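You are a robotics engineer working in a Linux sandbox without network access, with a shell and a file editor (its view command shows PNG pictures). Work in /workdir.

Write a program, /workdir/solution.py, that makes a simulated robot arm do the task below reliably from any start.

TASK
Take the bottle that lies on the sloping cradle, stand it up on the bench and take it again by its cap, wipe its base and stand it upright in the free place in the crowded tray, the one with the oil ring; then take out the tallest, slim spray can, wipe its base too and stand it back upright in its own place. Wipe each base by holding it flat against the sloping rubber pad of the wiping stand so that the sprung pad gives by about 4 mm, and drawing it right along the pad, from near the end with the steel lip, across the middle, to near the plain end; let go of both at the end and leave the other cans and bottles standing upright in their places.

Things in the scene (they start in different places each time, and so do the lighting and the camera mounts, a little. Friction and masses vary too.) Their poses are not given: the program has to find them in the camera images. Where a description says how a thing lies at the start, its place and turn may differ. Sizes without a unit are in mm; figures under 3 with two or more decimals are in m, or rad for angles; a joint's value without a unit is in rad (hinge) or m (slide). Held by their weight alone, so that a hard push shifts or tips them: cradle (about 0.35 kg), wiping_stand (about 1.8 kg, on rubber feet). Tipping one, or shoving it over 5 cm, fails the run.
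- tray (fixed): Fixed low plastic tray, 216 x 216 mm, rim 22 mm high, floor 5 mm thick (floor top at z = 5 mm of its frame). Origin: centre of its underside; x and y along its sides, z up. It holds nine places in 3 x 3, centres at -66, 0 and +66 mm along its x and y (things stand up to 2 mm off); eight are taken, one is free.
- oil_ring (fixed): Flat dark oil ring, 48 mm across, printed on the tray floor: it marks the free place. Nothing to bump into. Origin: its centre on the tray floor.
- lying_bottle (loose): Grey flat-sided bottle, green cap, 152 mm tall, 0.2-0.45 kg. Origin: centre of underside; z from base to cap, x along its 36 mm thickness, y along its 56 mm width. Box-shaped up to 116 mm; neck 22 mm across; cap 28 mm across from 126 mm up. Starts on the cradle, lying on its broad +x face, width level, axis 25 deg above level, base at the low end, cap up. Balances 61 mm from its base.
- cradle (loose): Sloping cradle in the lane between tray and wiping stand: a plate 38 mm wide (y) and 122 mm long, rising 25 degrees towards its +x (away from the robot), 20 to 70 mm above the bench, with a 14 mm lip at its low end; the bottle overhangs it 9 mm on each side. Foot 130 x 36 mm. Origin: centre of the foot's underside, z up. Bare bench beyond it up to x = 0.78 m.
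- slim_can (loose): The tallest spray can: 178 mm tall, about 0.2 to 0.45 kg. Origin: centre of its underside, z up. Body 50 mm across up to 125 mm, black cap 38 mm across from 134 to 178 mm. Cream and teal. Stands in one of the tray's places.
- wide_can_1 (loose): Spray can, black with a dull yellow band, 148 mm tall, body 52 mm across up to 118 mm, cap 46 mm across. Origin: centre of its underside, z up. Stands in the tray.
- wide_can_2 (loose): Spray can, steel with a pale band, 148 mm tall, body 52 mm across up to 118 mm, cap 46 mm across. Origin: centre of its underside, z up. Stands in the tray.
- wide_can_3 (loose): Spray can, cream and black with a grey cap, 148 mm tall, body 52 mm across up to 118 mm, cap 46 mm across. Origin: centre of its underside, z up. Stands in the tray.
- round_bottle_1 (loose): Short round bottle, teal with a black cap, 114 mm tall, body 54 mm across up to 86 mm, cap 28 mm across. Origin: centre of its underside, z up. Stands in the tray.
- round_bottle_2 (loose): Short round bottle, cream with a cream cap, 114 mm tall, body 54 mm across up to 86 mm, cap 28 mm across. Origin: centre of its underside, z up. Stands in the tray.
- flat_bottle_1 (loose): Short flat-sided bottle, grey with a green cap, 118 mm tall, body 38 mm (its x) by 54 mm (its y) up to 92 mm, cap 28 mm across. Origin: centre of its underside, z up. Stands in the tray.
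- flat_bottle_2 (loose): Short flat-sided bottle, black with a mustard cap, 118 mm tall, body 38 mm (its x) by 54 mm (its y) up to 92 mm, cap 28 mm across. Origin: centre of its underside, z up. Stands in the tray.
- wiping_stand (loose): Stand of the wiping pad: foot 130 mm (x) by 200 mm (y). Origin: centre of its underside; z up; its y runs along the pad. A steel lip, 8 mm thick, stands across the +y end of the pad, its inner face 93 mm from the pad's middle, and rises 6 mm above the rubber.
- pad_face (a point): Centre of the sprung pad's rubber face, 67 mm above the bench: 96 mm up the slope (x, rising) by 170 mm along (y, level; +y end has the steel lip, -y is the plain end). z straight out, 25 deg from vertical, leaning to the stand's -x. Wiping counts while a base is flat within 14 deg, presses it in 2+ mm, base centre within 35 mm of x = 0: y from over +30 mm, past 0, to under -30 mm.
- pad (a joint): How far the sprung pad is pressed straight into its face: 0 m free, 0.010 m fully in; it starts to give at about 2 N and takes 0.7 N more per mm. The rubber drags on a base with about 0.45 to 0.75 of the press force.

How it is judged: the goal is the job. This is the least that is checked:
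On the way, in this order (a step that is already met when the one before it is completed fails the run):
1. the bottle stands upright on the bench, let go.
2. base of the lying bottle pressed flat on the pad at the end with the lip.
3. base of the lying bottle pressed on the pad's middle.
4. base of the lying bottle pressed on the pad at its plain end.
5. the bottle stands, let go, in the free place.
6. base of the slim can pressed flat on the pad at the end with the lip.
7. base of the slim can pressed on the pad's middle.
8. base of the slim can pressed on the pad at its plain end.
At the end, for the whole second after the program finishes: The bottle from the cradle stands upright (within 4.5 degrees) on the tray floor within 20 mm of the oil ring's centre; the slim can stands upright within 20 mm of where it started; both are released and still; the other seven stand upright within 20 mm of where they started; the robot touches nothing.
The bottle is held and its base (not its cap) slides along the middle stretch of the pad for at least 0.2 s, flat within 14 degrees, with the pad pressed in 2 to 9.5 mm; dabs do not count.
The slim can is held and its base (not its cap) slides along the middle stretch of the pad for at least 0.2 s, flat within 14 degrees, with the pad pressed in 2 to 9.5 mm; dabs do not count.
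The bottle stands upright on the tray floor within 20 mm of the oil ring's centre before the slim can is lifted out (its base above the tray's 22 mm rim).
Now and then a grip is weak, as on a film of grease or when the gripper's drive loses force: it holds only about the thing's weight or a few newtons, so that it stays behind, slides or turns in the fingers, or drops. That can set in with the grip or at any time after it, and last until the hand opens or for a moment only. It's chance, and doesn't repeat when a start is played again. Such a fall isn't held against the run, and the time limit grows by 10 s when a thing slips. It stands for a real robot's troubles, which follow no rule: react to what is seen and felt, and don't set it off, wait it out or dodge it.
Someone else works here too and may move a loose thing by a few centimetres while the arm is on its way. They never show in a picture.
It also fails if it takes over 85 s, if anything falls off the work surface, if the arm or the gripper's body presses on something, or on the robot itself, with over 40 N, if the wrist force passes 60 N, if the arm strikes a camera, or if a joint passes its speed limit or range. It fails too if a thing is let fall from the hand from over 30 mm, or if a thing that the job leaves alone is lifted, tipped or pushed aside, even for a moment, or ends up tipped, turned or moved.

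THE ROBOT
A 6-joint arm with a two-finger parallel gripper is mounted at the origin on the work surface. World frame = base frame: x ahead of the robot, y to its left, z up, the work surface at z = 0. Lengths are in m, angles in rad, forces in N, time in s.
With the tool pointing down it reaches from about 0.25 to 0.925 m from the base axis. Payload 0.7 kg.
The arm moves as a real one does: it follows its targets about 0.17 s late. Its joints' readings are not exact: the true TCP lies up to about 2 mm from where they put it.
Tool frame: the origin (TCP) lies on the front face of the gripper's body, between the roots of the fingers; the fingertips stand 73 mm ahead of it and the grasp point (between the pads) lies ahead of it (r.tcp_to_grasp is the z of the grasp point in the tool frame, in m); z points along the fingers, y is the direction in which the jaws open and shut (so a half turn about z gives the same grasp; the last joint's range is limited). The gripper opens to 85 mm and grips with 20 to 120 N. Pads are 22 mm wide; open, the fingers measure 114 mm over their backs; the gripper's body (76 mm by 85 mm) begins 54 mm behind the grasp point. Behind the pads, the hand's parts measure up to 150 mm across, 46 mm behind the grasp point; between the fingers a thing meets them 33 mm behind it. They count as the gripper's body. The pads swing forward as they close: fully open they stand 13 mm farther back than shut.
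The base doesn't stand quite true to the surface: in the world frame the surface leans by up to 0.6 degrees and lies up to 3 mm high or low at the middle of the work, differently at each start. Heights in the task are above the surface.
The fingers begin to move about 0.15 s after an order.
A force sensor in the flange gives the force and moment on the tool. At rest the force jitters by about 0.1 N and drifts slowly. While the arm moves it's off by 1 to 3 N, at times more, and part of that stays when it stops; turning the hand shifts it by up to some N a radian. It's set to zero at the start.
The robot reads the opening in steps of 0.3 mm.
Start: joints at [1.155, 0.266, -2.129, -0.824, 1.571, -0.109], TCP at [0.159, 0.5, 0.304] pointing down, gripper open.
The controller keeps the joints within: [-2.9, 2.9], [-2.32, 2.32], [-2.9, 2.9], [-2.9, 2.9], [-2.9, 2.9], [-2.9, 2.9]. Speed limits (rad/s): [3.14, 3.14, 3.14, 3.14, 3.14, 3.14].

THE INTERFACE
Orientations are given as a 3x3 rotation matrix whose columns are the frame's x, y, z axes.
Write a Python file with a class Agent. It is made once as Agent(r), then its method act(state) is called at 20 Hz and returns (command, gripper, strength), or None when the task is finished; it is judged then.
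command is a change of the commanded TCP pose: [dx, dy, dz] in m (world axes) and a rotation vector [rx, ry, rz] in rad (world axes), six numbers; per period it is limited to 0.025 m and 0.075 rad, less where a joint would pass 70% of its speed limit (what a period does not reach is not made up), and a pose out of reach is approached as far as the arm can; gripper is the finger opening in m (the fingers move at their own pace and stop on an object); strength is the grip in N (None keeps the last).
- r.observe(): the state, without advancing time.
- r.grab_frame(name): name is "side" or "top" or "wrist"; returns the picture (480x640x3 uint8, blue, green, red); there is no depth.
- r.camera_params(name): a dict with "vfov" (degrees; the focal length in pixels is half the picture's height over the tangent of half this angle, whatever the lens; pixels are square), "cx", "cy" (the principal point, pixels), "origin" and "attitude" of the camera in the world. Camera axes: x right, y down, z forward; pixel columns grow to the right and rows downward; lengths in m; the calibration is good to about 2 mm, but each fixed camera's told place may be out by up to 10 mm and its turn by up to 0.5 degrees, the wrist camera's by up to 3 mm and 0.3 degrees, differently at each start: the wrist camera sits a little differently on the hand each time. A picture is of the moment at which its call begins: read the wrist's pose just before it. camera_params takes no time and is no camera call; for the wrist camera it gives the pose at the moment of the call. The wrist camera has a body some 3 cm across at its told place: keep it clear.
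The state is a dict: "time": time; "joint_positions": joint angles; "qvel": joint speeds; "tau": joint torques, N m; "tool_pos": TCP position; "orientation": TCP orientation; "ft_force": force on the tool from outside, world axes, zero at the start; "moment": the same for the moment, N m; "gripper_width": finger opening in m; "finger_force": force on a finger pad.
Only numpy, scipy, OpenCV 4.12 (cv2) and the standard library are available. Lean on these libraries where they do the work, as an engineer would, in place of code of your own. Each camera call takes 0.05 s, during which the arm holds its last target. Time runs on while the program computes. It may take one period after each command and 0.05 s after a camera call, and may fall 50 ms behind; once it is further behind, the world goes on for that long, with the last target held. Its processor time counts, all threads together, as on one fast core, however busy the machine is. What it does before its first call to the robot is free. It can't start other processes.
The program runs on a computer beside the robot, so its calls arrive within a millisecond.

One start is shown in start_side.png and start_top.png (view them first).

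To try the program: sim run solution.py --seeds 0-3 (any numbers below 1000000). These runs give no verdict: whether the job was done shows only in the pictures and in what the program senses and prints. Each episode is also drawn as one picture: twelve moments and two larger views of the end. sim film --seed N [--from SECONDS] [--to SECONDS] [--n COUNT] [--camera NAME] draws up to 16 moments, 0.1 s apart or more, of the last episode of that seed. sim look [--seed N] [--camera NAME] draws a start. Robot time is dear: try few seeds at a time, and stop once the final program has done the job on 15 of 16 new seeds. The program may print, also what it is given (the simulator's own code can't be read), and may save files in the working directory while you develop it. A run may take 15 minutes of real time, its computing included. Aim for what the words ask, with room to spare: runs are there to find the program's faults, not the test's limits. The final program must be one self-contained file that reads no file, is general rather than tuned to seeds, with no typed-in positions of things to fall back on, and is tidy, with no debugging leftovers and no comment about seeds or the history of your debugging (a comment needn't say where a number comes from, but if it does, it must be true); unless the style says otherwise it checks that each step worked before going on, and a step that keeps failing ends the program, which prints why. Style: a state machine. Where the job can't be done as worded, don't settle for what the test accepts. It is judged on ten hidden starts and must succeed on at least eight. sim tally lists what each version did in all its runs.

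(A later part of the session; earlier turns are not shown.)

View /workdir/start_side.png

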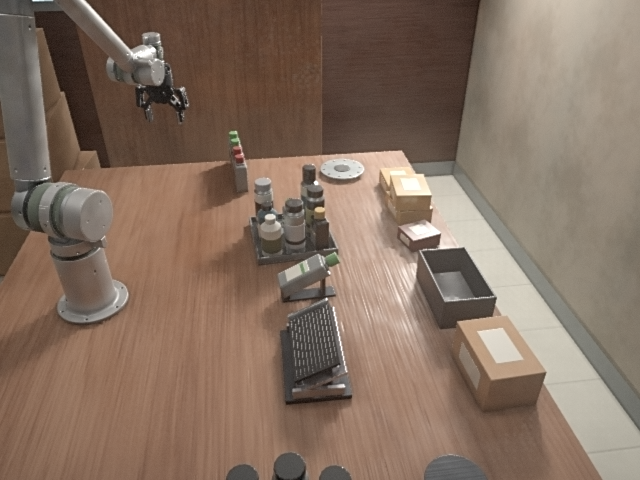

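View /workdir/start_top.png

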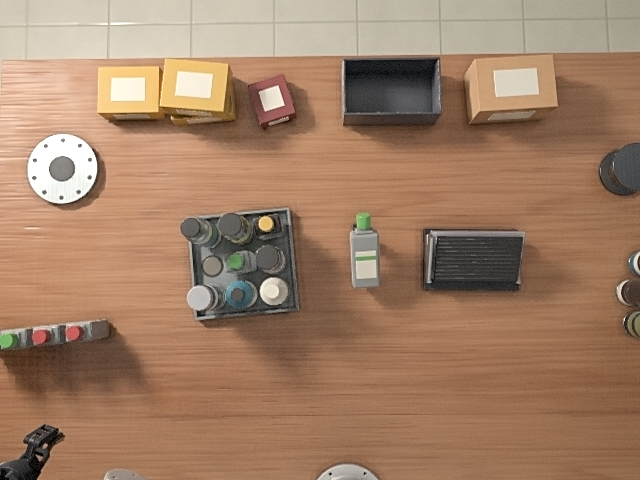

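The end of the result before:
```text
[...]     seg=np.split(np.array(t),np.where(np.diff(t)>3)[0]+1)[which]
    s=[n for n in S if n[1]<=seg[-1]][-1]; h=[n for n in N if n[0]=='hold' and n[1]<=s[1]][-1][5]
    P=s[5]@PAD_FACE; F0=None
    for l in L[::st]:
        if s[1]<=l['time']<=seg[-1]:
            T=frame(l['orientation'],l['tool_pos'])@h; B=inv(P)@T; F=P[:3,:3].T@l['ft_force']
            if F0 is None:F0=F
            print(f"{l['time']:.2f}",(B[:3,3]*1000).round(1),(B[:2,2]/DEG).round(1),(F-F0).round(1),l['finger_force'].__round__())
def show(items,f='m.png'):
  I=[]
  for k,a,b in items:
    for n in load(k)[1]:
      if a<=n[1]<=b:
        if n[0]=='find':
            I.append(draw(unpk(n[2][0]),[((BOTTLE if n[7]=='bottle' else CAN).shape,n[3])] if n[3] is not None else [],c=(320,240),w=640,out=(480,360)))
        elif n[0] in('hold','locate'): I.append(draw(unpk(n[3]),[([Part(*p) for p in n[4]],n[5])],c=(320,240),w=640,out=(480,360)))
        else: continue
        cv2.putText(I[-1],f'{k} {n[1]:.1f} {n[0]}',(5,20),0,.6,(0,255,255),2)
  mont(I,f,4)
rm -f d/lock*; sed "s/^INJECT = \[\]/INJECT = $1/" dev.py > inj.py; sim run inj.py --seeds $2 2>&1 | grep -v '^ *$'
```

View /workdir/pics/film_54_115.png

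```bash
cd /workdir && cat part2.py
```

```bash
cd /workdir && cat part3.py
```

View /workdir/pics/film_16_4.png

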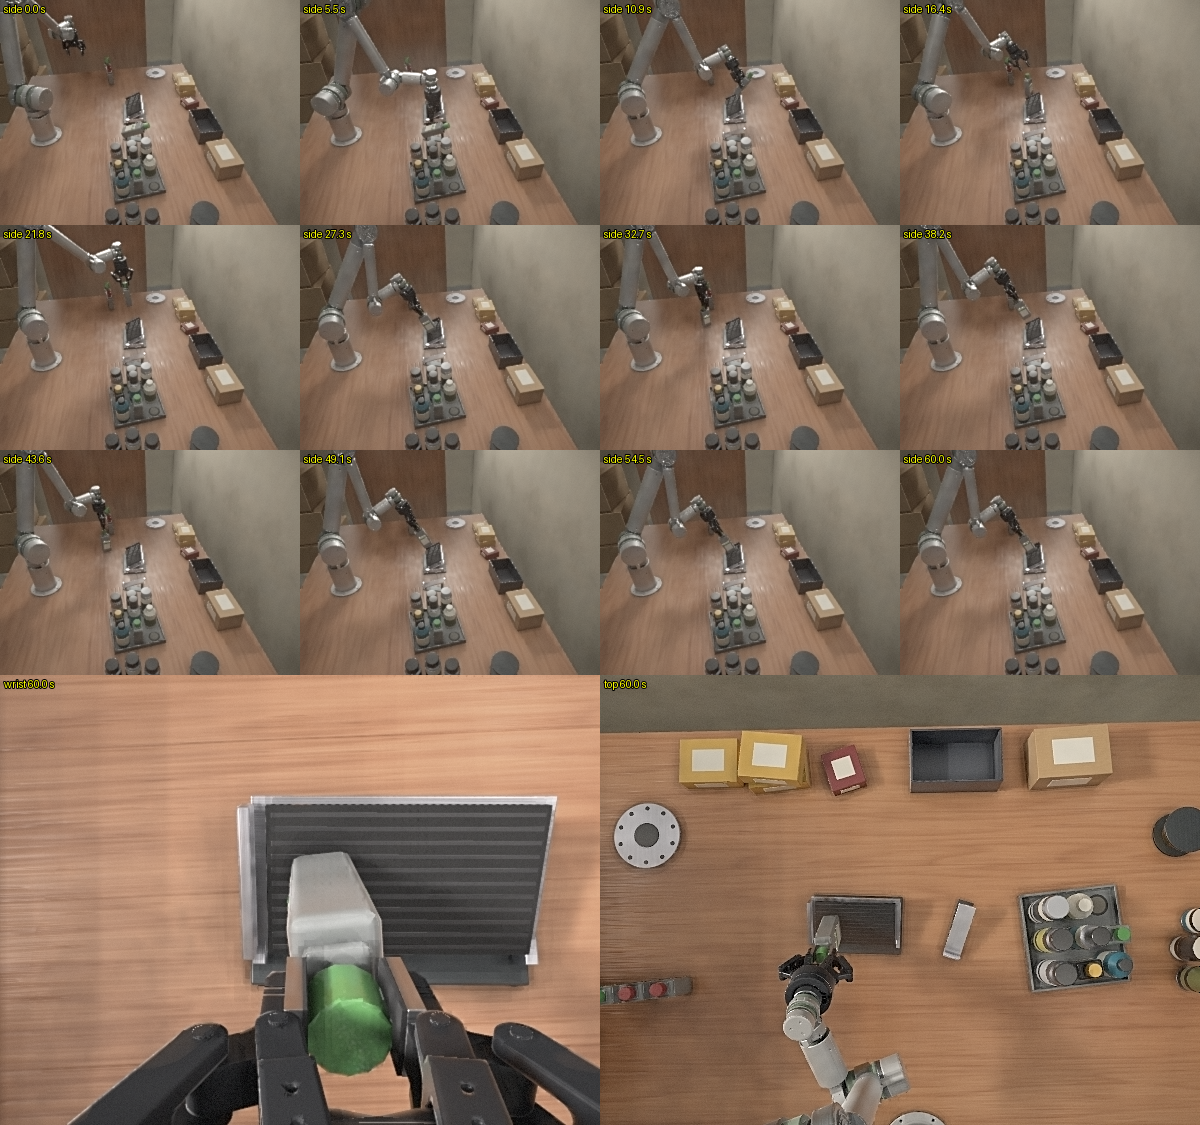

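```text


# ---------------------------------------------------------------- the things

SLOPE = 25 * DEG
PAD_FACE = shift(z=0.067) @ turn(-Y * SLOPE)
PRESS = 4.2 * MM                # how far the base goes on after the pad is felt
PRESS_FORCES = 2.6, 9.0         # what the pad may push back with when pressed so
WIPE_FROM, WIPE_TO = 50 * MM, -55 * MM
WIPE_LINE = -9 * MM             # downhill of the middle: a support lies close under the pad's upper part
TRAY_FLOOR, TRAY_PITCH = 5 * MM, 66 * MM

TRAY = [Part(box((-108, 108), (-108, 108), (0, 22)), ON_BENCH)]
RING = [Part(cylinder(20, 0), LIGHT), Part(cylinder(24, 0), DARK)]
STAND = [Part(apply(PAD_FACE, box((-46, 46), (93, 101), (-10, 6))), ON_BENCH),
         Part(apply(PAD_FACE, box((-48, 48), (-85, 85), (0,))), DARK),
         Part(apply(PAD_FACE, box((-52, 52.5), (-92, 92), (-19, -11))), ON_BENCH),
         Part(box((-65, 65), (-100, 100), (2, 8)), ON_BENCH)]

# An upright obstacle: a rounded rectangle (mm) from the bench up to a height (mm).
Block = namedtuple("Block", "pose half_x half_y radius top")

# What the tray holds, in mm: count, cap radius, height, body radius, body height.
Kind = namedtuple("Kind", "count cap_radius height body_radius body_height")
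KINDS = {"slim": Kind(1, 19, 178, 25, 134), "wide": Kind(3, 23, 148, 26, 125), "short": Kind(4, 14, 116, 29, 98),
         "bottle": Kind(0, 14, 152, 30, 120)}

# A thing to be wiped. cap_hold is the height on it of the grasp point when it is held by its cap.
Thing = namedtuple("Thing", "name shape height cap_width cap_hold balance half_x half_y")
BOTTLE = Thing("bottle", [Part(cylinder(13.7, 127, 152), GREEN),
                          Part(np.vstack([rounded(16, 26, 3.5, 0, 114.5), rounded(18, 28, 5.5, 2, 112.5)]), ON_BENCH)],
               0.152, 0.028, 0.142, 0.064, 0.018, 0.028)
CAN = Thing("slim can", [Part(cylinder(18.5, 134, 178), ANY), Part(cylinder(25, 0, 125), ON_BENCH)],
            0.178, 0.038, 0.157, 0.078, 0.025, 0.025)
BOTTLE_ON_CRADLE = shift(-0.062, 0, 0.035) @ turn(Y * (np.pi / 2 - SLOPE))


def points_of(thing):
    return np.vstack([part.points for part in thing.shape])


def lowest_point(thing, pose):
    return apply(pose, points_of(thing))[:, 2].min()


def middle_of(thing):
    return Z * thing.balance


def distance_to(blocks, points):
    """For each point, a lower bound on its distance to the nearest block."""
    nearest = np.full(points.shape[:-1], np.inf)
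    for block in blocks:
        local = (points - block.pose[:3, 3]) @ block.pose[:3, :3] / MM
        dx = abs(local[..., 0]) - block.half_x + block.radius
        dy = abs(local[..., 1]) - block.half_y + block.radius
        level = np.hypot(np.maximum(dx, 0), np.maximum(dy, 0)) + np.minimum(np.maximum(dx, dy), 0) - block.radius
        nearest = np.minimum(nearest, np.maximum(level, local[..., 2] - block.top) * MM)
    return nearest


def corners_of(block):
    return apply(block.pose, rounded(block.half_x, block.half_y, block.radius, 0, block.top))


def block_around(points, top):
    centre, size, angle = cv2.minAreaRect(points[:, :2].astype(np.float32))
    return Block(planar(*centre, 0, angle * DEG), size[0] / 2 / MM, size[1] / 2 / MM, 0, top)


def find_footprints(view):
    """Rough poses of tray, stand and cradle from above, and blocks for everything else in reach."""
    cell = 5 * MM
    grid = np.stack(np.meshgrid(np.arange(0.15, 0.79, cell), np.arange(-0.6, 0.6, cell), 0.03, indexing="ij"), -1)
    grid = grid[:, :, 0]
    taken = np.clip(1.5 - 2.5 * view.sample(view.cues, view.project(grid), (0, 1, 0))[..., 1], 0, 1)
    u, v = np.mgrid[-30:31, -30:31] * cell / MM
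    poses = []
    for name, half_x, half_y in (("tray", 108, 108), ("wiping stand", 62, 100), ("lying bottle", 66, 28)):
        best = 0.0, None
        for yaw in np.arange(-44, 45, 4) * DEG:
            out = np.maximum(abs(u * np.cos(yaw) + v * np.sin(yaw)) - half_x,
                             abs(v * np.cos(yaw) - u * np.sin(yaw)) - half_y)
            inside, around = out < 0, (out > 0) & (out < 20)
            match = cv2.filter2D(taken, -1, (inside / inside.sum() - around / around.sum()).astype(np.float32))
            if match.max() > best[0]:
                best = match.max(), planar(*grid.reshape(-1, 3)[match.argmax(), :2], 0, yaw)
        if best[0] < 0.55:
            raise Setback(f"the {name} is not to be seen")
        poses.append(best[1])
        taken[distance_to([Block(best[1], half_x + 25, half_y + 25, 0, 99)], grid) < 0] = 0
    clutter = []
    for contour in cv2.findContours((taken > 0.8).astype(np.uint8), cv2.RETR_EXTERNAL, cv2.CHAIN_APPROX_NONE)[0]:
        if cv2.contourArea(contour) > 20:
            clutter.append(block_around(grid[contour[:, 0, 1], contour[:, 0, 0]], 160))
    return poses, clutter


def read_tray(views, tray):
    """What stands in each of the tray's nine places: a list of (kind, pose), the ring first."""
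    places = [tray @ shift(i * TRAY_PITCH, j * TRAY_PITCH, TRAY_FLOOR) for i in (-1, 0, 1) for j in (-1, 0, 1)]
    names = ["ring"] + [name for name, kind in KINDS.items() for _ in range(kind.count)]
    shapes = {name: [Part(cylinder(kind.cap_radius - 0.5, kind.height), ANY)]
              for name, kind in KINDS.items() if kind.count}
    shapes["ring"] = RING
    fits = {name: [search(views, shape, place, 3 * MM, 1.5 * MM) for place in places]
            for name, shape in shapes.items()}
    scores = np.array([[score for _, score in fits[name]] for name in names])
    contents = []
    for row, place in zip(*linear_sum_assignment(scores, maximize=True)):
        name = names[row]
        if scores[row, place] < 0.25:
            raise Setback(f"the tray's contents are unclear: no {name}")
        pose, _ = refine(views, shapes[name], fits[name][place][0], level_slack(3 * MM, 8 * MM, 0), (3, 2, 2))
        contents.append((name, pose))
    floor = np.median([pose[2, 3] for name, pose in contents if name != "short"])
    return [(name, refine(views, shapes[name], raised(pose, floor - pose[2, 3]), level_slack(3 * MM, 0, 0), (2, 2))[0])
            for name, pose in contents]


def likeness(view, thing, pose, unseen=0.0):
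    """How far the colours inside a thing's outline are its own, from 0 to 1. A cap that is all but out of
    sight counts as the value given for unseen."""
    cap, body = (view.cues[view.silhouette([apply(pose, part.points)]) > view.hidden] for part in thing.shape)
    if len(body) < 30:
        return 0.0
    cap_fits = cap[:, 2] > 0.15 if thing is BOTTLE else (cap[:, 1] < 0.55) & (cap[:, 0] < 7)
    share = unseen if len(cap) < 0.03 * len(body) else cap_fits.mean()
    return share * min(1.0, (body[:, 1] < 0.6).mean() / 0.5)


def at_rest(thing, pose, level):
    """The nearest pose in which a thing stands, or lies flat, on a level surface."""
    middle = apply(pose, middle_of(thing))
    if pose[2, 2] > 0.7:
        return planar(*middle[:2], level, heading(pose[:, 0]))
    roll = heading(-pose[2, :2])
    if thing is BOTTLE:
        roll = round(roll / (np.pi / 2)) * np.pi / 2
    flat = planar(*middle, heading(pose[:, 2])) @ turn(Y * np.pi / 2) @ turn(-Z * roll) @ shift(*-middle_of(thing))
    return raised(flat, level - lowest_point(thing, flat))


def postures(thing, centre, yaw):
    """Ways a thing may have come to rest with its middle over a point on the bench."""
    about_middle = shift(*-middle_of(thing))
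    found = [planar(*centre, yaw + extra * DEG) for extra in ((0, 45, 90, 135) if thing is BOTTLE else (0,))]
    sides = [(0, thing.half_x)] + [(np.pi / 2, thing.half_y)] * (thing is BOTTLE)
    for (roll, half), end, slope in product(sides, (0, np.pi), (0, SLOPE, -SLOPE)):
        height = half + abs(np.sin(slope)) * thing.balance
        found.append(raised(planar(*centre, yaw + end), height) @ turn(Y * (np.pi / 2 - slope))
                     @ turn(Z * roll) @ about_middle)
    return found


def fit_lying(views, thing, pose):
    """Add height and slope, from all the views, to a lying pose that fits the first."""
    shape = against_anything(thing.shape)
    for step, depths, slopes in ((3 * MM, range(-2, 6), range(-12, 13, 6)), (1.5 * MM, range(-2, 3), (-3, 0, 3))):
        middle, across = apply(pose, middle_of(thing)), np.cross(Z, pose[:3, 2])
        ray = views[0].pose[:3, 3] - middle
        offsets = np.array([X * x + Y * y + 2.5 * depth * ray / ray[2]
                            for x, y, depth in product(range(-2, 3), range(-2, 3), depths)]) * step
        poses = [nudge(pose, np.r_[0, 0, 0, across * slope * DEG + Z * yaw * step / 0.05], middle)
                 for slope in slopes for yaw in (-1, 0, 1)]
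        pose, _ = best_match(views, shape, poses, offsets, step)
    return pose


def find_stray(views, thing, blocks, level, guesses):
    """The pose of a thing that is at one of the guesses, or that makes a patch on the bench which
    none of the blocks explains; None if there is no such thing."""
    view, shape = views[0], against_anything(thing.shape)
    unknown = view.hidden | view.silhouette([corners_of(block) for block in blocks], 4)
    patches = cv2.morphologyEx(((view.cues[..., 1] < 0.5) > unknown).astype(np.uint8), cv2.MORPH_OPEN, np.ones((7, 7)))
    _, labels, stats, centres = cv2.connectedComponentsWithStats(patches)
    areas = stats[:, cv2.CC_STAT_AREA] * ((view.pose[2, 3] - level) / view.focal / MM) ** 2
    guesses = list(guesses)
    for label in [i for i in np.argsort(-areas) if i and 900 < areas[i] < 16000][:2]:
        moments = cv2.moments((labels == label).astype(np.uint8))
        lie = 0.5 * np.arctan2(2 * moments["mu11"], moments["mu20"] - moments["mu02"])
        centre, ahead = (view.on_level(centres[label] + far * np.r_[np.cos(lie), np.sin(lie)], level + 0.04)
                         for far in (0, 10))
        guesses += postures(thing, centre - Z * 0.04, heading(ahead - centre))
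    rough = [search([view], shape, guess, 0.03, 5 * MM, (-12, 0, 12)) for guess in guesses]
    footprints = [block._replace(top=999) for block in blocks]
    axis = np.outer(np.linspace(0.01, thing.height - 0.01, 8), Z)
    best = 0.3, None
    for pose, _ in sorted(rough, key=lambda fit: -fit[1] * likeness(view, thing, fit[0]))[:5]:
        if distance_to(footprints, apply(pose, axis)).min() > 0:
            pose, _ = search(views, shape, at_rest(thing, pose, level), 0.012, 2 * MM, (-6, -3, 0, 3, 6))
            slack, bonus = level_slack(5 * MM, 1.5 * MM, 8 * DEG), 0.05
        else:
            pose = fit_lying(views, thing, pose) if pose[2, 2] < 0.9 else pose
            slack, bonus = np.diag([5 * MM, 5 * MM, 4 * MM, 4 * DEG, 4 * DEG, 8 * DEG]), 0.0
        pose, _ = refine(views, shape, pose, slack, (6, 4, 3, 2, 2), middle_of(thing))
        score = search(views, shape, pose, 0, MM)[1] * max(likeness(each, thing, pose) for each in views) + bonus
        sunk = (lowest_point(thing, pose) < level - 0.01
                or distance_to(blocks, apply(pose, axis) + Z * 0.025).min() < -0.008)
        if score > best[0] and not sunk:
            best = score, pose
    return best[1]


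def fit_in_hand(view, thing, seat, can_swing):
    """The pose of a held thing in the tool frame, in which the view is given, and how well it fits.
    It is taken to sit as it was gripped unless sliding or turning between the pads fits clearly better."""
    shape, pads = against_anything(thing.shape), Z * 0.054
    pitches = range(-48, 49, 3) if can_swing else (0,)
    offsets = np.array([(x, 0, z) for x in range(-16, 17, 2) for z in range(-15, 28, 3)]) * MM
    moved, _ = best_match([view], shape, [nudge(seat, np.r_[0, 0, 0, 0, pitch * DEG, 0], pads) for pitch in pitches],
                          offsets, 1.5 * MM)
    fits = []
    for guess, give, bonus in ((seat, 1.0, 0.07), (moved, 2.0, 0.0)):
        slack = np.diag([1.5 * MM * give, 0.5 * MM, 1.5 * MM * give, 0.2 * DEG, DEG * give * can_swing, 0])
        slack[5, 3:] = guess[:3, 2] * 2 * DEG * (thing is BOTTLE)
        pose, _ = refine([view], shape, guess, slack, (6, 4, 3, 2), apply(inv(guess), pads))
        score = search([view], shape, pose, 0, MM)[1] * min(1.0, likeness(view, thing, pose, unseen=1.0) / 0.4)
        fits.append((score + bonus, pose, score))
    return max(fits, key=lambda fit: fit[0])[1:]


# ---------------------------------------------------------------- the arm

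SHOULDER_HEIGHT, UPPER_ARM, FOREARM = 0.2548, 0.4607, 0.3437
WRIST_LINK, WRIST_ASIDE, HAND_LENGTH = 0.1673, 0.0572, 0.1433
TOOL_AT_ZERO = np.array([[0, -1, 0], [0, 0, -1], [1, 0, 0.0]])
JOINT_RANGE = np.array([2.8, 2.2, 2.75, 2.5, 2.75, 2.82])
POINT_DOWN = np.diag([1.0, -1, -1, 1])
BASE_COLUMN = Block(np.eye(4), 80, 80, 80, 330)
FULLY_OPEN = 0.085
PERIOD = 0.05


def forward(q):
    """Tool pose, and the centres of the spheres that cover forearm and wrist."""
    base = turn(Z * q[0])[:3, :3]
    pitches = np.array([q[1], q[1] - q[2], q[1] - q[2] + q[3]])
    links = np.c_[np.sin(pitches), np.zeros(3), np.cos(pitches)] * [[UPPER_ARM], [FOREARM], [WRIST_LINK]]
    elbow, knuckle, wrist = Z * SHOULDER_HEIGHT + np.cumsum(links, 0)
    aside = Y * WRIST_ASIDE
    attitude = base @ (turn(Y * pitches[2]) @ turn(Z * q[4]) @ turn(-Y * q[5]))[:3, :3] @ TOOL_AT_ZERO
    spheres = np.array([(elbow + 2 * knuckle) / 3, knuckle - aside, knuckle, knuckle + aside,
                        (knuckle + wrist) / 2 + aside, wrist + aside]) @ base.T
    tcp = spheres[-1] + HAND_LENGTH * attitude[:, 2]
    return frame(attitude, tcp), np.vstack([spheres, (spheres[-1] + tcp) / 2])


def inverse(pose):
    """Joint angles, elbow up, for a tool pose; None if it is not comfortably in reach."""
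    wrist = pose[:3, 3] - HAND_LENGTH * pose[:3, 2]
    radius = np.hypot(*wrist[:2])
    if radius < 0.1:
        return None
    q1 = heading(wrist) - np.arcsin(WRIST_ASIDE / radius)
    m = turn(-Z * q1)[:3, :3] @ pose[:3, :3] @ TOOL_AT_ZERO.T
    pitch, q5, q6 = np.arctan2(m[2, 1], -m[0, 1]), np.arccos(np.clip(m[1, 1], -1, 1)), -np.arctan2(m[1, 2], m[1, 0])
    out = np.sqrt(radius ** 2 - WRIST_ASIDE ** 2) - WRIST_LINK * np.sin(pitch)
    up = wrist[2] - SHOULDER_HEIGHT - WRIST_LINK * np.cos(pitch)
    cosine = (out ** 2 + up ** 2 - UPPER_ARM ** 2 - FOREARM ** 2) / (2 * UPPER_ARM * FOREARM)
    if abs(cosine) > 0.95 or out < 0.05 or q5 < 0.4:
        return None
    bend = np.arccos(cosine)
    q2 = np.arctan2(out, up) - np.arctan2(FOREARM * np.sin(bend), UPPER_ARM + FOREARM * cosine)
    q = np.array([q1, q2, -bend, wrap(pitch - q2 - bend), q5, q6])
    return q if (abs(q) < JOINT_RANGE).all() else None


def pad_setback(opening):
    """How far the pads stand back from where they are when shut."""
    return 57.2 - np.sqrt(57.5 ** 2 - (opening / MM / 2 - 5.5) ** 2)


def finger_clouds(opening):
    """Convex point clouds in the tool frame: each side's fingertip and linkage."""
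    half, back = opening / MM / 2, pad_setback(opening)
    clouds = []
    for side in (1, -1):
        clouds.append(np.vstack([box((-11, 0, 11), (side * half, side * (half + 7.5)), (73 - back, 55 - back)),
                                 box((-11, 0, 11), (side * half, side * (half + 14.5)), (48 - back, 35 - back))]))
        clouds.append(np.vstack([box((-19, 19), (side * half, side * (half + 12)), (34 - back,)),
                                 box((-14, 0, 14), (side * (half + 30),), (29 - back, 15 - back)),
                                 box((-19, 19), (side * 8, side * 68), (-10, -40))]))
    return clouds


def hand_points(opening):
    body = box((-38, 0, 38), (-42, 0, 42), (0, -50))
    camera = box((58, 98), (-35, 5), (-50, -90))
    return np.vstack(finger_clouds(opening) + [body, camera])


def open_fingertip(side):
    points = rounded(10, 25, 2.5, side * 42.6, side * 48.6)
    return Part(points[:, [0, 2, 1]] + Z * 33.5 * MM, (0.3, 1, 0))


def grip_pose(height, depth, roll, lean=0.0):
    """The tool in a thing's frame: leaning from the thing's axis, which it meets depth ahead of the TCP."""
    return shift(z=height) @ turn(Z * roll) @ turn(-Y * lean) @ POINT_DOWN @ shift(z=-depth)


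def raised(pose, height):
    return shift(z=height) @ pose


def backed(pose, distance):
    return pose @ shift(z=-distance)
```

```text


# ---------------------------------------------------------------- the job

class Setback(Exception):
    """A step did not work out."""


class Slip(Setback):
    """The thing in the hand has moved in the fingers, or left them."""


class Blocked(Setback):
    """A move has met something."""


class Missing(Setback):
    """The thing being worked on is not where it should be."""


# Limits of a move: m/s, m/s2, rad/s, rad/s2.
Pace = namedtuple("Pace", "speed acceleration spin spin_up")
EMPTY, LOADED = Pace(0.45, 2.2, 1.4, 6.0), Pace(0.40, 1.2, 1.2, 3.5)
CAREFUL, STROKE = Pace(0.16, 0.7, 0.6, 2.0), Pace(0.07, 0.2, 0.6, 2.0)
JOINT_SPEED = 1.8
FLAT_FORCE, ROUND_FORCE = 55.0, 90.0    # grip on flat sides and on round ones
CAP_ROOM = 18 * MM      # how much wider than a cap the fingers open
EMPTY_WIDTH = 12 * MM   # fingers closer than this hold nothing
MAX_TRIES = 5

# The thing in the hand: its pose in the tool frame when gripped and now, the opening it was gripped
# at, the tool pose it was taken from, and whether the camera still finds it there.
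Hold = namedtuple("Hold", "seat pose width origin seen")


class Agent:
    """A state machine. Each state is a generator that yields commands and returns the next state.

    survey > map_tray > take_by_body > stand_on_bench > take_by_cap > wipe > put_in_tray > check_placed,
    and from take_by_cap again for the can. A setback leads to rescue while something is held, to find
    when the thing is missing, and otherwise to another try of the same state."""

    def __init__(self, robot):
        self.robot = robot
        self.state = None
        self.target = None              # the commanded tool pose
        self.opening = FULLY_OPEN       # the commanded finger opening
        self.strength = FLAT_FORCE
        self.camera_error = np.zeros(3)
        self.tray = self.stand = self.cradle = None
        self.clutter, self.contents = [], []
        self.thing = BOTTLE             # the thing being worked on
        self.pose = None                # where it was last known to be
        self.hold = None
        self.least_width = 0.0          # less finger opening or force than this means a slip
        self.least_force = 0.0
        self.home = None                # the pose it is to have in the tray
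        self.hand_at_home = None        # the hand's heading there
        self.wiped = False
        self.program = self.run()

    def act(self, state):
        self.state = state
        command = next(self.program, None)
        return None if command is None else (command, self.opening, self.strength)

    def run(self):
        self.target = self.tool
        step, failures = self.survey, Counter()
        while step is not None:
            try:
                step = yield from step()
            except Setback as setback:
                name = f"{step.__name__} ({self.thing.name})"
                print(f"{self.state['time']:.1f} s, {name}: {setback}")
                failures[name] += 1
                if failures[name] >= MAX_TRIES:
                    print(f"Giving up: {name} keeps failing: {setback}.")
                    return
                if self.hold is not None and (isinstance(setback, Slip) or step not in (self.wipe, self.put_in_tray)):
                    step = self.rescue
                elif isinstance(setback, Missing):
                    step = self.find
                else:
                    step = self.after_backing_off(step)
        print(f"{self.state['time']:.1f} s: both are wiped and stand in their places.")

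    def note(self, *a):
        pass

    # ------------------------------------------------------------ sensing

    @property
    def tool(self):
        return frame(self.state["orientation"], self.state["tool_pos"])

    @property
    def force(self):
        return np.array(self.state["ft_force"])

    @property
    def level(self):
        """The height of the bench."""
        return self.tray[2, 3]

    def look(self, camera="wrist"):
        """A picture, in which the fingers are marked as hiding what lies behind them."""
        self.state = self.robot.observe()
        params = self.robot.camera_params(camera)
        view = View(self.robot.grab_frame(camera), params, frame(params["attitude"], params["origin"]))
        if camera == "wrist":
            view.pose[:3, 3] += self.tool[:3, :3] @ self.camera_error
            clouds = finger_clouds(self.state["gripper_width"])
            view.hidden |= view.silhouette([apply(self.tool, cloud) for cloud in clouds], 6)
        return view

    def locate_thing(self, reach):
        """Find the thing again near where it was; returns by how much that has changed."""
        view, thing, guess = self.look(), self.thing, self.pose
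        shape = against_anything(thing.shape)
        yaws = (0,) if thing is CAN and guess[2, 2] > 0.9 else range(-12, 13, 4)
        if self.in_tray(guess):
            pose, _ = search([view], shape, guess, min(reach, 9 * MM), 1.5 * MM, yaws)
        else:
            pose, _ = search([view], thing.shape, guess, reach, 4 * MM, yaws)
        slack = level_slack(6 * MM, (1 if guess[2, 2] > 0.9 else 2.5) * MM, 5 * DEG * (len(yaws) > 1))
        pose, support = refine([view], shape, pose, slack, (8, 6, 4, 3, 2), middle_of(thing))
        self.note("locate", thing.name, view, shape, pose, support * likeness(view, thing, pose), guess)
        if support < 0.42 or likeness(view, thing, pose, unseen=1.0) < 0.45:
            raise Missing(f"the {thing.name} is not where it was expected")
        self.pose = pose
        return np.linalg.norm(apply(pose, middle_of(thing)) - apply(guess, middle_of(thing)))

    def locate_stand(self, view):
        """Find the wiping stand again near where it was; returns by how much that has changed."""
        guess = self.stand
        pose, _ = search([view], STAND, guess, 0.06, 4 * MM, range(-12, 13, 4))
        pose, _ = search([view], STAND, pose, 12 * MM, 1.5 * MM, np.arange(-3, 4, 1.5))
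        pose, support = refine([view], STAND, pose, level_slack(6 * MM, 2 * MM, 4 * DEG))
        self.note("locate", "stand", view, STAND, pose, support, guess)
        if support < 0.3:
            raise Setback("the wiping stand is not where it was expected")
        self.stand = pose
        return np.linalg.norm((pose - guess)[:3, 3])

    def measure_hold(self):
        """Measure how the thing sits in the hand. Returns a picture of what lies beyond it."""
        view = self.look()
        local = copy(view)
        local.pose = inv(self.tool) @ view.pose
        expected = self.tool @ self.hold.pose
        among_others = self.in_tray(expected) and expected[2, 3] < self.level + 0.05
        pose, support = fit_in_hand(local, self.thing, self.hold.seat, not among_others)
        self.note("hold", self.thing.name, local, against_anything(self.thing.shape), pose, support, self.hold.seat)
        seen = support > 0.3
        self.hold = self.hold._replace(pose=pose if seen else self.hold.pose, seen=seen)
        self.pose = self.tool @ self.hold.pose
        view.hidden = view.hidden | view.silhouette([apply(self.pose, points_of(self.thing))], 6)
        return view

    def check_hold(self):
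        """As measure_hold, but the thing must still sit as it was gripped."""
        view = self.measure_hold()
        if not self.hold.seen:
            raise Slip("it is no longer seen in the fingers")
        pads = Z * self.robot.tcp_to_grasp
        slid = np.linalg.norm(apply(self.hold.pose @ inv(self.hold.seat), pads) - pads)
        turned = angle_between(self.hold.pose[:, 2], self.hold.seat[:, 2])
        leeway = 1 if self.hold.seat[2, 2] < -0.95 else 3     # a grip on the cap must be true, one on the body less so
        if slid > leeway * 7 * MM or turned > leeway * 4.5 * DEG:
            raise Slip(f"it has slid {slid / MM:.0f} mm and turned {turned / DEG:.0f} degrees in the fingers")
        return view

    def in_tray(self, pose):
        return abs(apply(inv(self.tray), pose[:3, 3])[:2]).max() < 0.108

    # ------------------------------------------------------------ planning

    def blocks(self, without=(), stray=0):
        """Everything that stands on the bench, with stray mm added around what others may have moved."""
        found = {"tray": [Block(self.tray, 108, 108, 0, 22)],
                 "stand": [Block(self.stand, 65 + stray, 101 + stray, 0, 14),
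                           Block(self.stand, 48 + stray, 101 + stray, 0, 62),
                           Block(self.stand @ shift(0.018), 42 + stray, 101 + stray, 0, 96)],
                 "cradle": [Block(self.cradle, 66 + stray, 20 + stray, 0, 36),
                            Block(self.cradle @ shift(0.02), 46 + stray, 20 + stray, 0, 74)],
                 "clutter": self.clutter + [Block(shift(1.0), 220, 900, 0, 150)],
                 "contents": [], "thing": []}
        for name, pose in self.contents:
            _, cap, height, body, shoulder = KINDS[name]
            found["contents"] += [Block(pose, cap, cap, cap, height), Block(pose, body, body, body, shoulder)]
        if self.hold is None and self.pose is not None:
            points = apply(self.pose, points_of(self.thing))
            found["thing"] = [block_around(points, points[:, 2].max() / MM)]
        return [block for name, blocks in found.items() if name not in without for block in blocks]

    def clearance(self, joints, blocks, opening, load=None):
        """The least room that arm, hand and load have at any of a list of joint positions."""
        if any(q is None for q in joints):
            return -np.inf
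        poses, spheres = zip(*map(forward, joints))
        hand = hand_points(opening)
        hand, arm = np.vstack([apply(pose, hand) for pose in poses]), np.vstack(spheres)
        room = min(distance_to(blocks, hand).min(), hand[:, 2].min() - self.level + 5 * MM,
                   min(distance_to(blocks, arm).min(), arm[:, 2].min()) - 0.06,
                   distance_to([BASE_COLUMN], np.vstack([hand, arm])).min() - 0.06)
        if load is not None:
            points = apply(load, points_of(self.thing)[::2])
            points = np.vstack([apply(pose, points) for pose in poses])
            room = min(room, distance_to(blocks, points).min(), points[:, 2].min() - self.level)
        return room

    def effort(self, pose, start=None):
        """Roughly how long it takes to get to a pose, plus a penalty for a folded elbow or straight wrist."""
        q = inverse(pose)
        if q is None:
            return np.inf
        change = abs(q - (self.state["joint_positions"] if start is None else start))
        return change.max() + 0.2 * change.sum() + 6 * max(-q[2] - 2.5, 0) + 4 * max(abs(q[4] - np.pi / 2) - 1.0, 0)

    def camera_over(self, point, height):
        """The tool pose that puts the wrist camera above a point, seeing it clear of the fingers."""
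        params = self.robot.camera_params("wrist")
        mount = inv(self.tool) @ frame(params["attitude"], params["origin"])
        camera = planar(point[0], point[1], height, -np.pi / 2) @ POINT_DOWN @ turn(-X * 4 * DEG)
        return camera @ inv(mount)

    def cap_grip(self, roll):
        return grip_pose(self.thing.cap_hold, self.robot.tcp_to_grasp, roll)

    def plan_home(self, place):
        """Choose how thing and hand are turned in the tray so that both have the most room."""
        blocks = self.blocks(without=("tray", "stand", "cradle", "clutter", "thing"))
        body = self.thing.shape[-1].points * (1, 1, 0)
        self.home = max((place @ turn(Z * yaw * DEG) for yaw in (0, 90)),
                        key=lambda pose: distance_to(blocks, apply(pose, body)).min())
        hand = hand_points(self.thing.cap_width + CAP_ROOM)

        def merit(yaw):
            tool = planar(*place[:3, 3], yaw) @ self.cap_grip(0)
            return min(distance_to(blocks, apply(tool, hand)).min(), 0.016) - 0.002 * abs(yaw)

        self.hand_at_home = max(np.arange(-90, 91, 7.5) * DEG, key=merit)
        self.note("plan", self.hand_at_home / DEG, merit(self.hand_at_home) / MM, heading(self.home[:, 0]) / DEG)

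    def plan_putting(self, grip, start, rest, then=None):
        """The handiest tool pose at which a thing in this grip rests on bare bench in the posture rest, with
        the next grip, then, within easy reach if one is given. None if there is no such pose."""
        blocks = self.blocks(without=("thing",), stray=25)
        spots = np.array([(x, y, self.level) for x in np.arange(0.18, 0.73, 0.03) for y in np.arange(-0.4, 0.41, 0.05)])
        room, hand_room = (0.075, 0.018) if then is None else (0.1, 0.0)
        spots = spots[(distance_to(blocks, spots) > room) & (np.hypot(*spots.T[:2]) > 0.35)]
        spots = sorted(spots, key=lambda spot: np.linalg.norm(spot - start[:3, 3]))
        joints = inverse(start)
        for batch in (spots[:16], spots[16::2]):
            places = [planar(*spot, yaw * DEG) @ rest for spot in batch for yaw in range(0, 360, 15)]
            efforts = np.array([self.effort(place @ grip, joints) for place in places])
            if then is not None:
                efforts += [self.effort(place @ then, joints) for place in places]
            for i in np.argsort(efforts)[:min(np.isfinite(efforts).sum(), 80)]:
                tool = places[i] @ grip
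                poses = [tool, backed(tool, 0.065), raised(tool, 0.1), raised(backed(tool, 0.065), 0.12)]
                if then is not None:
                    poses += [raised(places[i] @ then, height) for height in (0.02, 0.1)]
                if self.clearance([inverse(pose) for pose in poses], blocks, FULLY_OPEN) > hand_room:
                    return tool
        return None

    def plan_standing(self, grip, start):
        return self.plan_putting(grip, start, np.eye(4))

    def plan_laying(self, grip, start):
        """Where to lay a thing that cannot be stood up from this grip, to be gripped better there."""
        roll = heading(grip[:, 2])
        rest = turn(Y * np.pi / 2) @ turn(-Z * roll) @ shift(*-middle_of(self.thing))
        rest = raised(rest, -lowest_point(self.thing, rest))
        return self.plan_putting(grip, start, rest, grip_pose(self.thing.balance, 0.062, roll, 65 * DEG))

    def plan_body_grip(self):
        """A grip from above across the lying thing, if possible one from which it can be stood up, the
        width it closes on and the opening to come in with."""
        thing, blocks = self.thing, self.blocks(without=("thing",))
        roll = heading(-self.pose[2, :2])
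        width, depth = 2 * thing.half_y, 0.056
        if thing is BOTTLE:
            quarter = round(roll / (np.pi / 2))
            roll = quarter * np.pi / 2
            width, depth = (2 * thing.half_x, 0.067) if quarter % 2 else (width, 0.061)
        opening = min(width + 0.03, FULLY_OPEN)
        to_stand = product((65, 78), (0, 0.018, 0.036), (0, np.pi))
        to_move = product((90, 105, 120, 70), (0, -0.025, 0.025), (0, np.pi))
< truncated lines 292-407 >
..."touch", (self.tool[2, 3] - tool[2, 3]) / MM)

    def set_fingers(self, opening):
        self.opening = opening
        widths = deque(maxlen=3)
        for i in range(40):
            yield from self.command(self.target)
            widths.append(self.state["gripper_width"])
            if abs(widths[-1] - opening) < 2 * MM or (i > 5 and np.ptp(widths) < 0.4 * MM):
                break

    def pick_up(self, width, strength, lift):
        """Grip the thing, which is that wide between the fingers, lift it a little and see that it came."""
        opening, self.strength = self.opening, strength
        yield from self.set_fingers(0.0)
        found = self.state["gripper_width"]
        if not -5 * MM < found - width < 3 * MM:
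            yield from self.set_fingers(opening)
            raise Missing(f"the fingers closed to {found / MM:.0f} mm, not {width / MM:.0f} mm")
        seat = inv(self.target) @ self.pose
        self.hold = Hold(seat, seat, found, self.target, True)
        self.least_width, self.least_force = found - 4 * MM, 0.55 * strength
        yield from self.slide(raised(self.target, lift), CAREFUL, limit=45.0)
        yield from self.settle()
        self.check_hold()

    def let_go(self):
        """Open the fingers and draw them back from the thing."""
        opening = min(self.hold.width + (CAP_ROOM + 2 * MM if self.hold.width < 0.045 else 0.03), FULLY_OPEN)
        self.pose, self.hold = self.tool @ self.hold.pose, None
        yield from self.set_fingers(opening)
        yield from self.slide(backed(self.target, 0.065), LOADED)

    # ------------------------------------------------------------ states

    def survey(self):
        """Find the things from above, and how the wrist camera sits from where it sees the fingers."""
        yield from self.wait(PERIOD)
        (self.tray, self.stand, self.cradle), self.clutter = find_footprints(self.look("top"))
        view = self.look()
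        view.pose = inv(self.tool) @ view.pose
        view.hidden[4:430, 4:-4] = 0
        fingers = [open_fingertip(1), open_fingertip(-1)]
        seen, _ = search([view], fingers, np.eye(4), 4 * MM, 0.5 * MM)
        seen, support = refine([view], fingers, seen, np.diag([3, 3, 1, 0, 0, 0])[:3] * MM)
        self.note("locate", "fingers", view, fingers, seen, support, np.eye(4))
        if support > 0.35:
            self.camera_error = -seen[:3, 3] * (1, 1, 0)
        return self.map_tray

    def map_tray(self):
        """Look at the tray from two places and tell what stands where."""
        views = []
        for aside in (0.05, -0.05):
            yield from self.travel(self.camera_over(self.tray[:3, 3] + Y * aside, 0.5))
            views.append(self.look())
        tray, _ = search(views[:1], TRAY, self.tray, 0.039, 3 * MM, range(-4, 5, 2))
        tray, support = refine(views, TRAY, tray, level_slack(8 * MM, 3 * MM, 4 * DEG))
        self.note("locate", "tray", views[0], TRAY, tray, support, self.tray)
        if support < 0.4:
            raise Setback("the tray's rim is not to be seen")
        (_, ring), *self.contents = read_tray(views, tray)
        tray[2, 3] = ring[2, 3] - TRAY_FLOOR
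        self.note("tray", views, ring, self.contents, tray)
        overhead_error = shift(*(tray - self.tray)[:3, 3])
        self.tray, self.stand, self.cradle = tray, overhead_error @ self.stand, overhead_error @ self.cradle
        self.pose = self.cradle @ BOTTLE_ON_CRADLE
        self.plan_home(ring)
        return self.take_by_body

    def hover(self, grip, away, standoff):
        """Hold the hand off the thing and line it up until a fresh look shows that it has not moved."""
        yield from self.travel(away(self.pose @ grip, standoff))
        for _ in range(4):
            if self.locate_thing(0.056) < 7 * MM:
                return
            yield from self.slide(away(self.pose @ grip, standoff), LOADED)
            yield from self.settle()
        raise Missing(f"the {self.thing.name} keeps moving")

    def take_by_body(self):
        """Grip the lying thing across its body, near where it balances, and lift it."""
        grip, width, self.opening = self.plan_body_grip()
        cradle = inv(self.pose) @ self.cradle
        on_cradle = self.thing is BOTTLE and np.linalg.norm((cradle @ BOTTLE_ON_CRADLE)[:3, 3]) < 5 * MM
        yield from self.hover(grip, raised, 0.095)
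        if on_cradle:
            self.cradle = self.pose @ cradle
        yield from self.slide(raised(self.pose @ grip, 0.045), LOADED)
        yield from self.slide(self.pose @ grip, CAREFUL, limit=7.0)
        yield from self.settle()
        yield from self.pick_up(width, FLAT_FORCE if self.thing is BOTTLE else ROUND_FORCE, 0.018)
        return self.stand_on_bench

    def stand_on_bench(self):
        """Turn the held thing upright over bare bench, set it down and let go. Where the grip does not
        allow that, it is laid down to be taken again."""
        for _ in range(3):
            grip = inv(self.hold.pose)
            tool = self.plan_standing(grip, self.target)
            tool = self.plan_laying(grip, self.target) if tool is None else tool
            if tool is None:
                break
            yield from self.travel(raised(tool, 0.025 if self.hold.seen else 0.09))
            self.measure_hold()
            if angle_between(self.hold.pose[:, 2], grip[2]) < 6 * DEG:
                break
        self.least_force = -np.inf
        height = lowest_point(self.thing, self.target @ self.hold.pose) - self.level
        with suppress(Blocked):
            yield from self.lower_onto(raised(self.target, -height), 0.01 if self.hold.seen else 0.07)
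        yield from self.let_go()
        if 10 * DEG < angle_between(self.pose[:, 2], Z) < 75 * DEG:
            raise Missing("it has toppled on being put down")
        self.pose = at_rest(self.thing, self.pose, lowest_point(self.thing, self.pose))
        return self.take()

    def take_by_cap(self):
        """Grip the standing thing by its cap from above, turned as it is needed in the tray, and lift it."""
        thing = self.thing
        roll = self.hand_at_home - heading((self.pose if thing is CAN else self.home)[:, 0])
        halves = (0,) if thing is CAN and self.in_tray(self.pose) else (0, np.pi)
        grip = min((self.cap_grip(roll + half) for half in halves), key=lambda grip: self.effort(self.pose @ grip))
        self.opening = thing.cap_width + CAP_ROOM
        yield from self.hover(grip, backed, 0.06)
        yield from self.slide(backed(self.pose @ grip, 0.045), CAREFUL)
        yield from self.slide(self.pose @ grip, CAREFUL, limit=5.0)
        yield from self.settle()
        yield from self.pick_up(thing.cap_width, ROUND_FORCE, 0.012)
        if self.in_tray(self.pose):
            yield from self.slide(raised(self.target, self.over_tray() - self.pose[2, 3]), CAREFUL)
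            yield from self.settle()
            self.check_hold()
        return self.put_in_tray if self.wiped else self.wipe

    def over_tray(self):
        """The height at which a carried base clears everything in the tray."""
        return max(pose[2, 3] + KINDS[name].height * MM for name, pose in self.contents) + 0.022

    def on_pad(self, along, above):
        """The tool pose that holds the base flat over the pad, with the jaws along the stroke."""
        grip = inv(self.hold.pose)
        return self.stand @ PAD_FACE @ shift(WIPE_LINE, along, above) @ turn(-Z * heading(grip[:, 0])) @ grip

    def wipe(self):
        """Press the base on the pad near the lip and draw it to near the plain end."""
        for _ in range(4):
            yield from self.travel(self.on_pad(WIPE_FROM, 0.05))
            if self.locate_stand(self.check_hold()) < 8 * MM:
                break
        else:
            raise Setback("the wiping stand keeps moving")
        normal = (self.stand @ PAD_FACE)[:3, 2]
        yield from self.slide(self.on_pad(WIPE_FROM, 0.006), CAREFUL, limit=6.0)
        yield from self.settle()
        free = yield from self.feel(-normal, 0.022, 1.4, 0.014)
        self.note("touch", (self.tool[:3, 3] - self.on_pad(WIPE_FROM, 0)[:3, 3]) @ normal / MM)
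        yield from self.slide(shift(*-normal * PRESS) @ self.target, CAREFUL)
        yield from self.wait(0.3)
        press = ((yield from self.wait(0.15)) - free) @ normal
        self.note("press", press)
        if not PRESS_FORCES[0] < press < PRESS_FORCES[1]:
            raise Setback(f"the pad pushes back with {press:.1f} N")
        yield from self.slide(shift(*self.stand[:3, 1] * (WIPE_TO - WIPE_FROM)) @ self.target, STROKE, limit=10.0)
        yield from self.settle()
        pressed = yield from self.wait(0.1)
        self.check_hold()
        yield from self.slide(shift(*normal * 0.02) @ self.target, CAREFUL)
        yield from self.settle()
        press = (pressed - (yield from self.wait(0.1))) @ normal
        self.note("press", press)
        self.wiped = PRESS_FORCES[0] < press < PRESS_FORCES[1]
        self.check_hold()
        if not self.wiped:
            raise Setback(f"the stroke ended with a press of {press:.1f} N")
        return self.put_in_tray

    def at_home(self):
        """The tool pose that puts the held thing in its place."""
        grip = inv(self.hold.pose)
        if self.thing is CAN:
            return planar(*self.home[:3, 3], self.hand_at_home - heading(grip[:, 0])) @ grip
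        return min((self.home @ turn(Z * half) @ grip for half in (0, np.pi)),
                   key=lambda pose: abs(wrap(heading(pose[:, 0]) - self.hand_at_home)))

    def put_in_tray(self):
        """Lower the thing into its place and let go."""
        above = self.over_tray() - self.home[2, 3]
        yield from self.travel(raised(self.at_home(), above))
        self.check_hold()
        yield from self.slide(raised(self.at_home(), above), CAREFUL)
        yield from self.lower_onto(self.at_home(), 8 * MM)
        yield from self.let_go()
        return self.check_placed

    def check_placed(self):
        """See that the thing stands in its place, and go on to the can or finish."""
        yield from self.settle()
        self.locate_thing(9 * MM)
        if np.linalg.norm((self.pose - self.home)[:2, 3]) > 12 * MM:
            raise Missing("it stands off its place")
        return self.next_thing

    def next_thing(self):
        """Go on from the bottle to the can, or from the can to the end."""
        yield from self.wait(PERIOD)
        if self.thing is CAN:
            return None
        slim = next(pose for name, pose in self.contents if name == "slim")
        self.contents = [entry for entry in self.contents if entry[0] != "slim"] + [("bottle", self.pose)]
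        self.thing, self.pose, self.wiped = CAN, slim, False
        self.plan_home(slim)
        return self.take_by_cap

    def after_backing_off(self, step):
        """A state that draws the hand clear and then tries the step again."""
        def back_off():
            yield from self.settle()
            if self.hold is not None and self.in_tray(self.target @ self.hold.pose):
                rise = self.over_tray() - (self.target @ self.hold.pose)[2, 3]
                yield from self.slide(raised(self.target, max(rise, 0)), CAREFUL)
            else:
                yield from self.slide(backed(self.target, 0.04), CAREFUL)
            return step
        return back_off

    def rescue(self):
        """After a slip: put the thing down to be gripped afresh or, if it is gone, look for it."""
        self.least_width = self.least_force = -np.inf
        yield from self.settle()
        pinch = self.state["finger_force"]
        yield from self.wait(0.1)
        held = max(pinch, self.state["finger_force"]) > 0.3 and self.state["gripper_width"] > EMPTY_WIDTH
        if held:
            self.least_width = EMPTY_WIDTH
            self.measure_hold()
        self.pose = self.tool @ self.hold.pose
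        taken_from, lowest = self.hold.origin @ self.hold.seat, lowest_point(self.thing, self.pose)
        over_origin = np.linalg.norm((self.target - self.hold.origin)[:2, 3]) < 8 * MM
        over_home = np.linalg.norm((self.pose - self.home)[:2, 3]) < 8 * MM and self.pose[2, 2] > np.cos(4 * DEG)
        if held:
            if self.in_tray(self.pose) and (over_home or lowest < self.over_tray() - 0.03):
                height = lowest - self.home[2, 3]
            elif over_origin and not self.in_tray(self.pose):
                height = lowest - lowest_point(self.thing, taken_from)
            else:
                yield from self.slide(raised(self.target, 0.02 * (lowest < 0.11)), CAREFUL)
                return self.stand_on_bench
            with suppress(Setback):
                yield from self.lower_onto(raised(self.target, -height), 0.01 if self.hold.seen else 0.03)
        yield from self.let_go()
        if self.wiped and over_home:
            self.pose = planar(*self.home[:3, 3], heading(self.pose[:, 0]))
            return self.check_placed
        if over_origin:
            self.pose = taken_from
            return self.take()
        return self.find

    def find(self):
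        """Look for the thing from above, first around where it was last, and go on from how it is."""
        yield from self.slide(raised(self.target, max(0.3 - self.target[2, 3], 0)), LOADED)
        self.opening = FULLY_OPEN
        last = apply(self.pose, middle_of(self.thing))
        if not self.in_tray(self.pose):
            last *= np.clip(np.hypot(*last[:2]) - 0.1, 0.36, 0.6) / np.hypot(*last[:2])
        guesses = [self.home, planar(*self.pose[:2, 3], self.level, heading(self.pose[:, 0])), self.pose]
        if self.thing is BOTTLE:
            guesses.append(self.cradle @ BOTTLE_ON_CRADLE)
        sweep = [self.tray[:3, 3], self.stand[:3, 3]] + [np.array([0.33, y, 0]) for y in (-0.25, 0, 0.25)]
        for spot in [last] + sorted(sweep, key=lambda spot: np.linalg.norm(spot - last)):
            views = []
            for aside in (0.06, -0.06):
                yield from self.travel(self.camera_over(spot + Y * aside, 0.5))
                views.append(self.look())
            blocks = self.blocks(without=("thing",)) + [BASE_COLUMN]
            pose = find_stray(views, self.thing, blocks, self.level, guesses)
            self.note("find", views, pose, blocks, guesses, self.level, self.thing.name)
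            if pose is not None:
                break
        else:
            raise Missing(f"the {self.thing.name} is nowhere to be seen")
        self.pose = pose
        if self.wiped and pose[2, 2] > np.cos(4 * DEG) and np.linalg.norm((pose - self.home)[:2, 3]) < 10 * MM:
            return self.next_thing
        return self.take()

    def take(self):
        """The state that takes the thing up from how it is."""
        if self.pose[2, 2] > np.cos(4 * DEG):
            self.pose = at_rest(self.thing, self.pose, self.pose[2, 3])
        return self.take_by_cap if self.pose[2, 2] > np.cos(25 * DEG) else self.take_by_body
```

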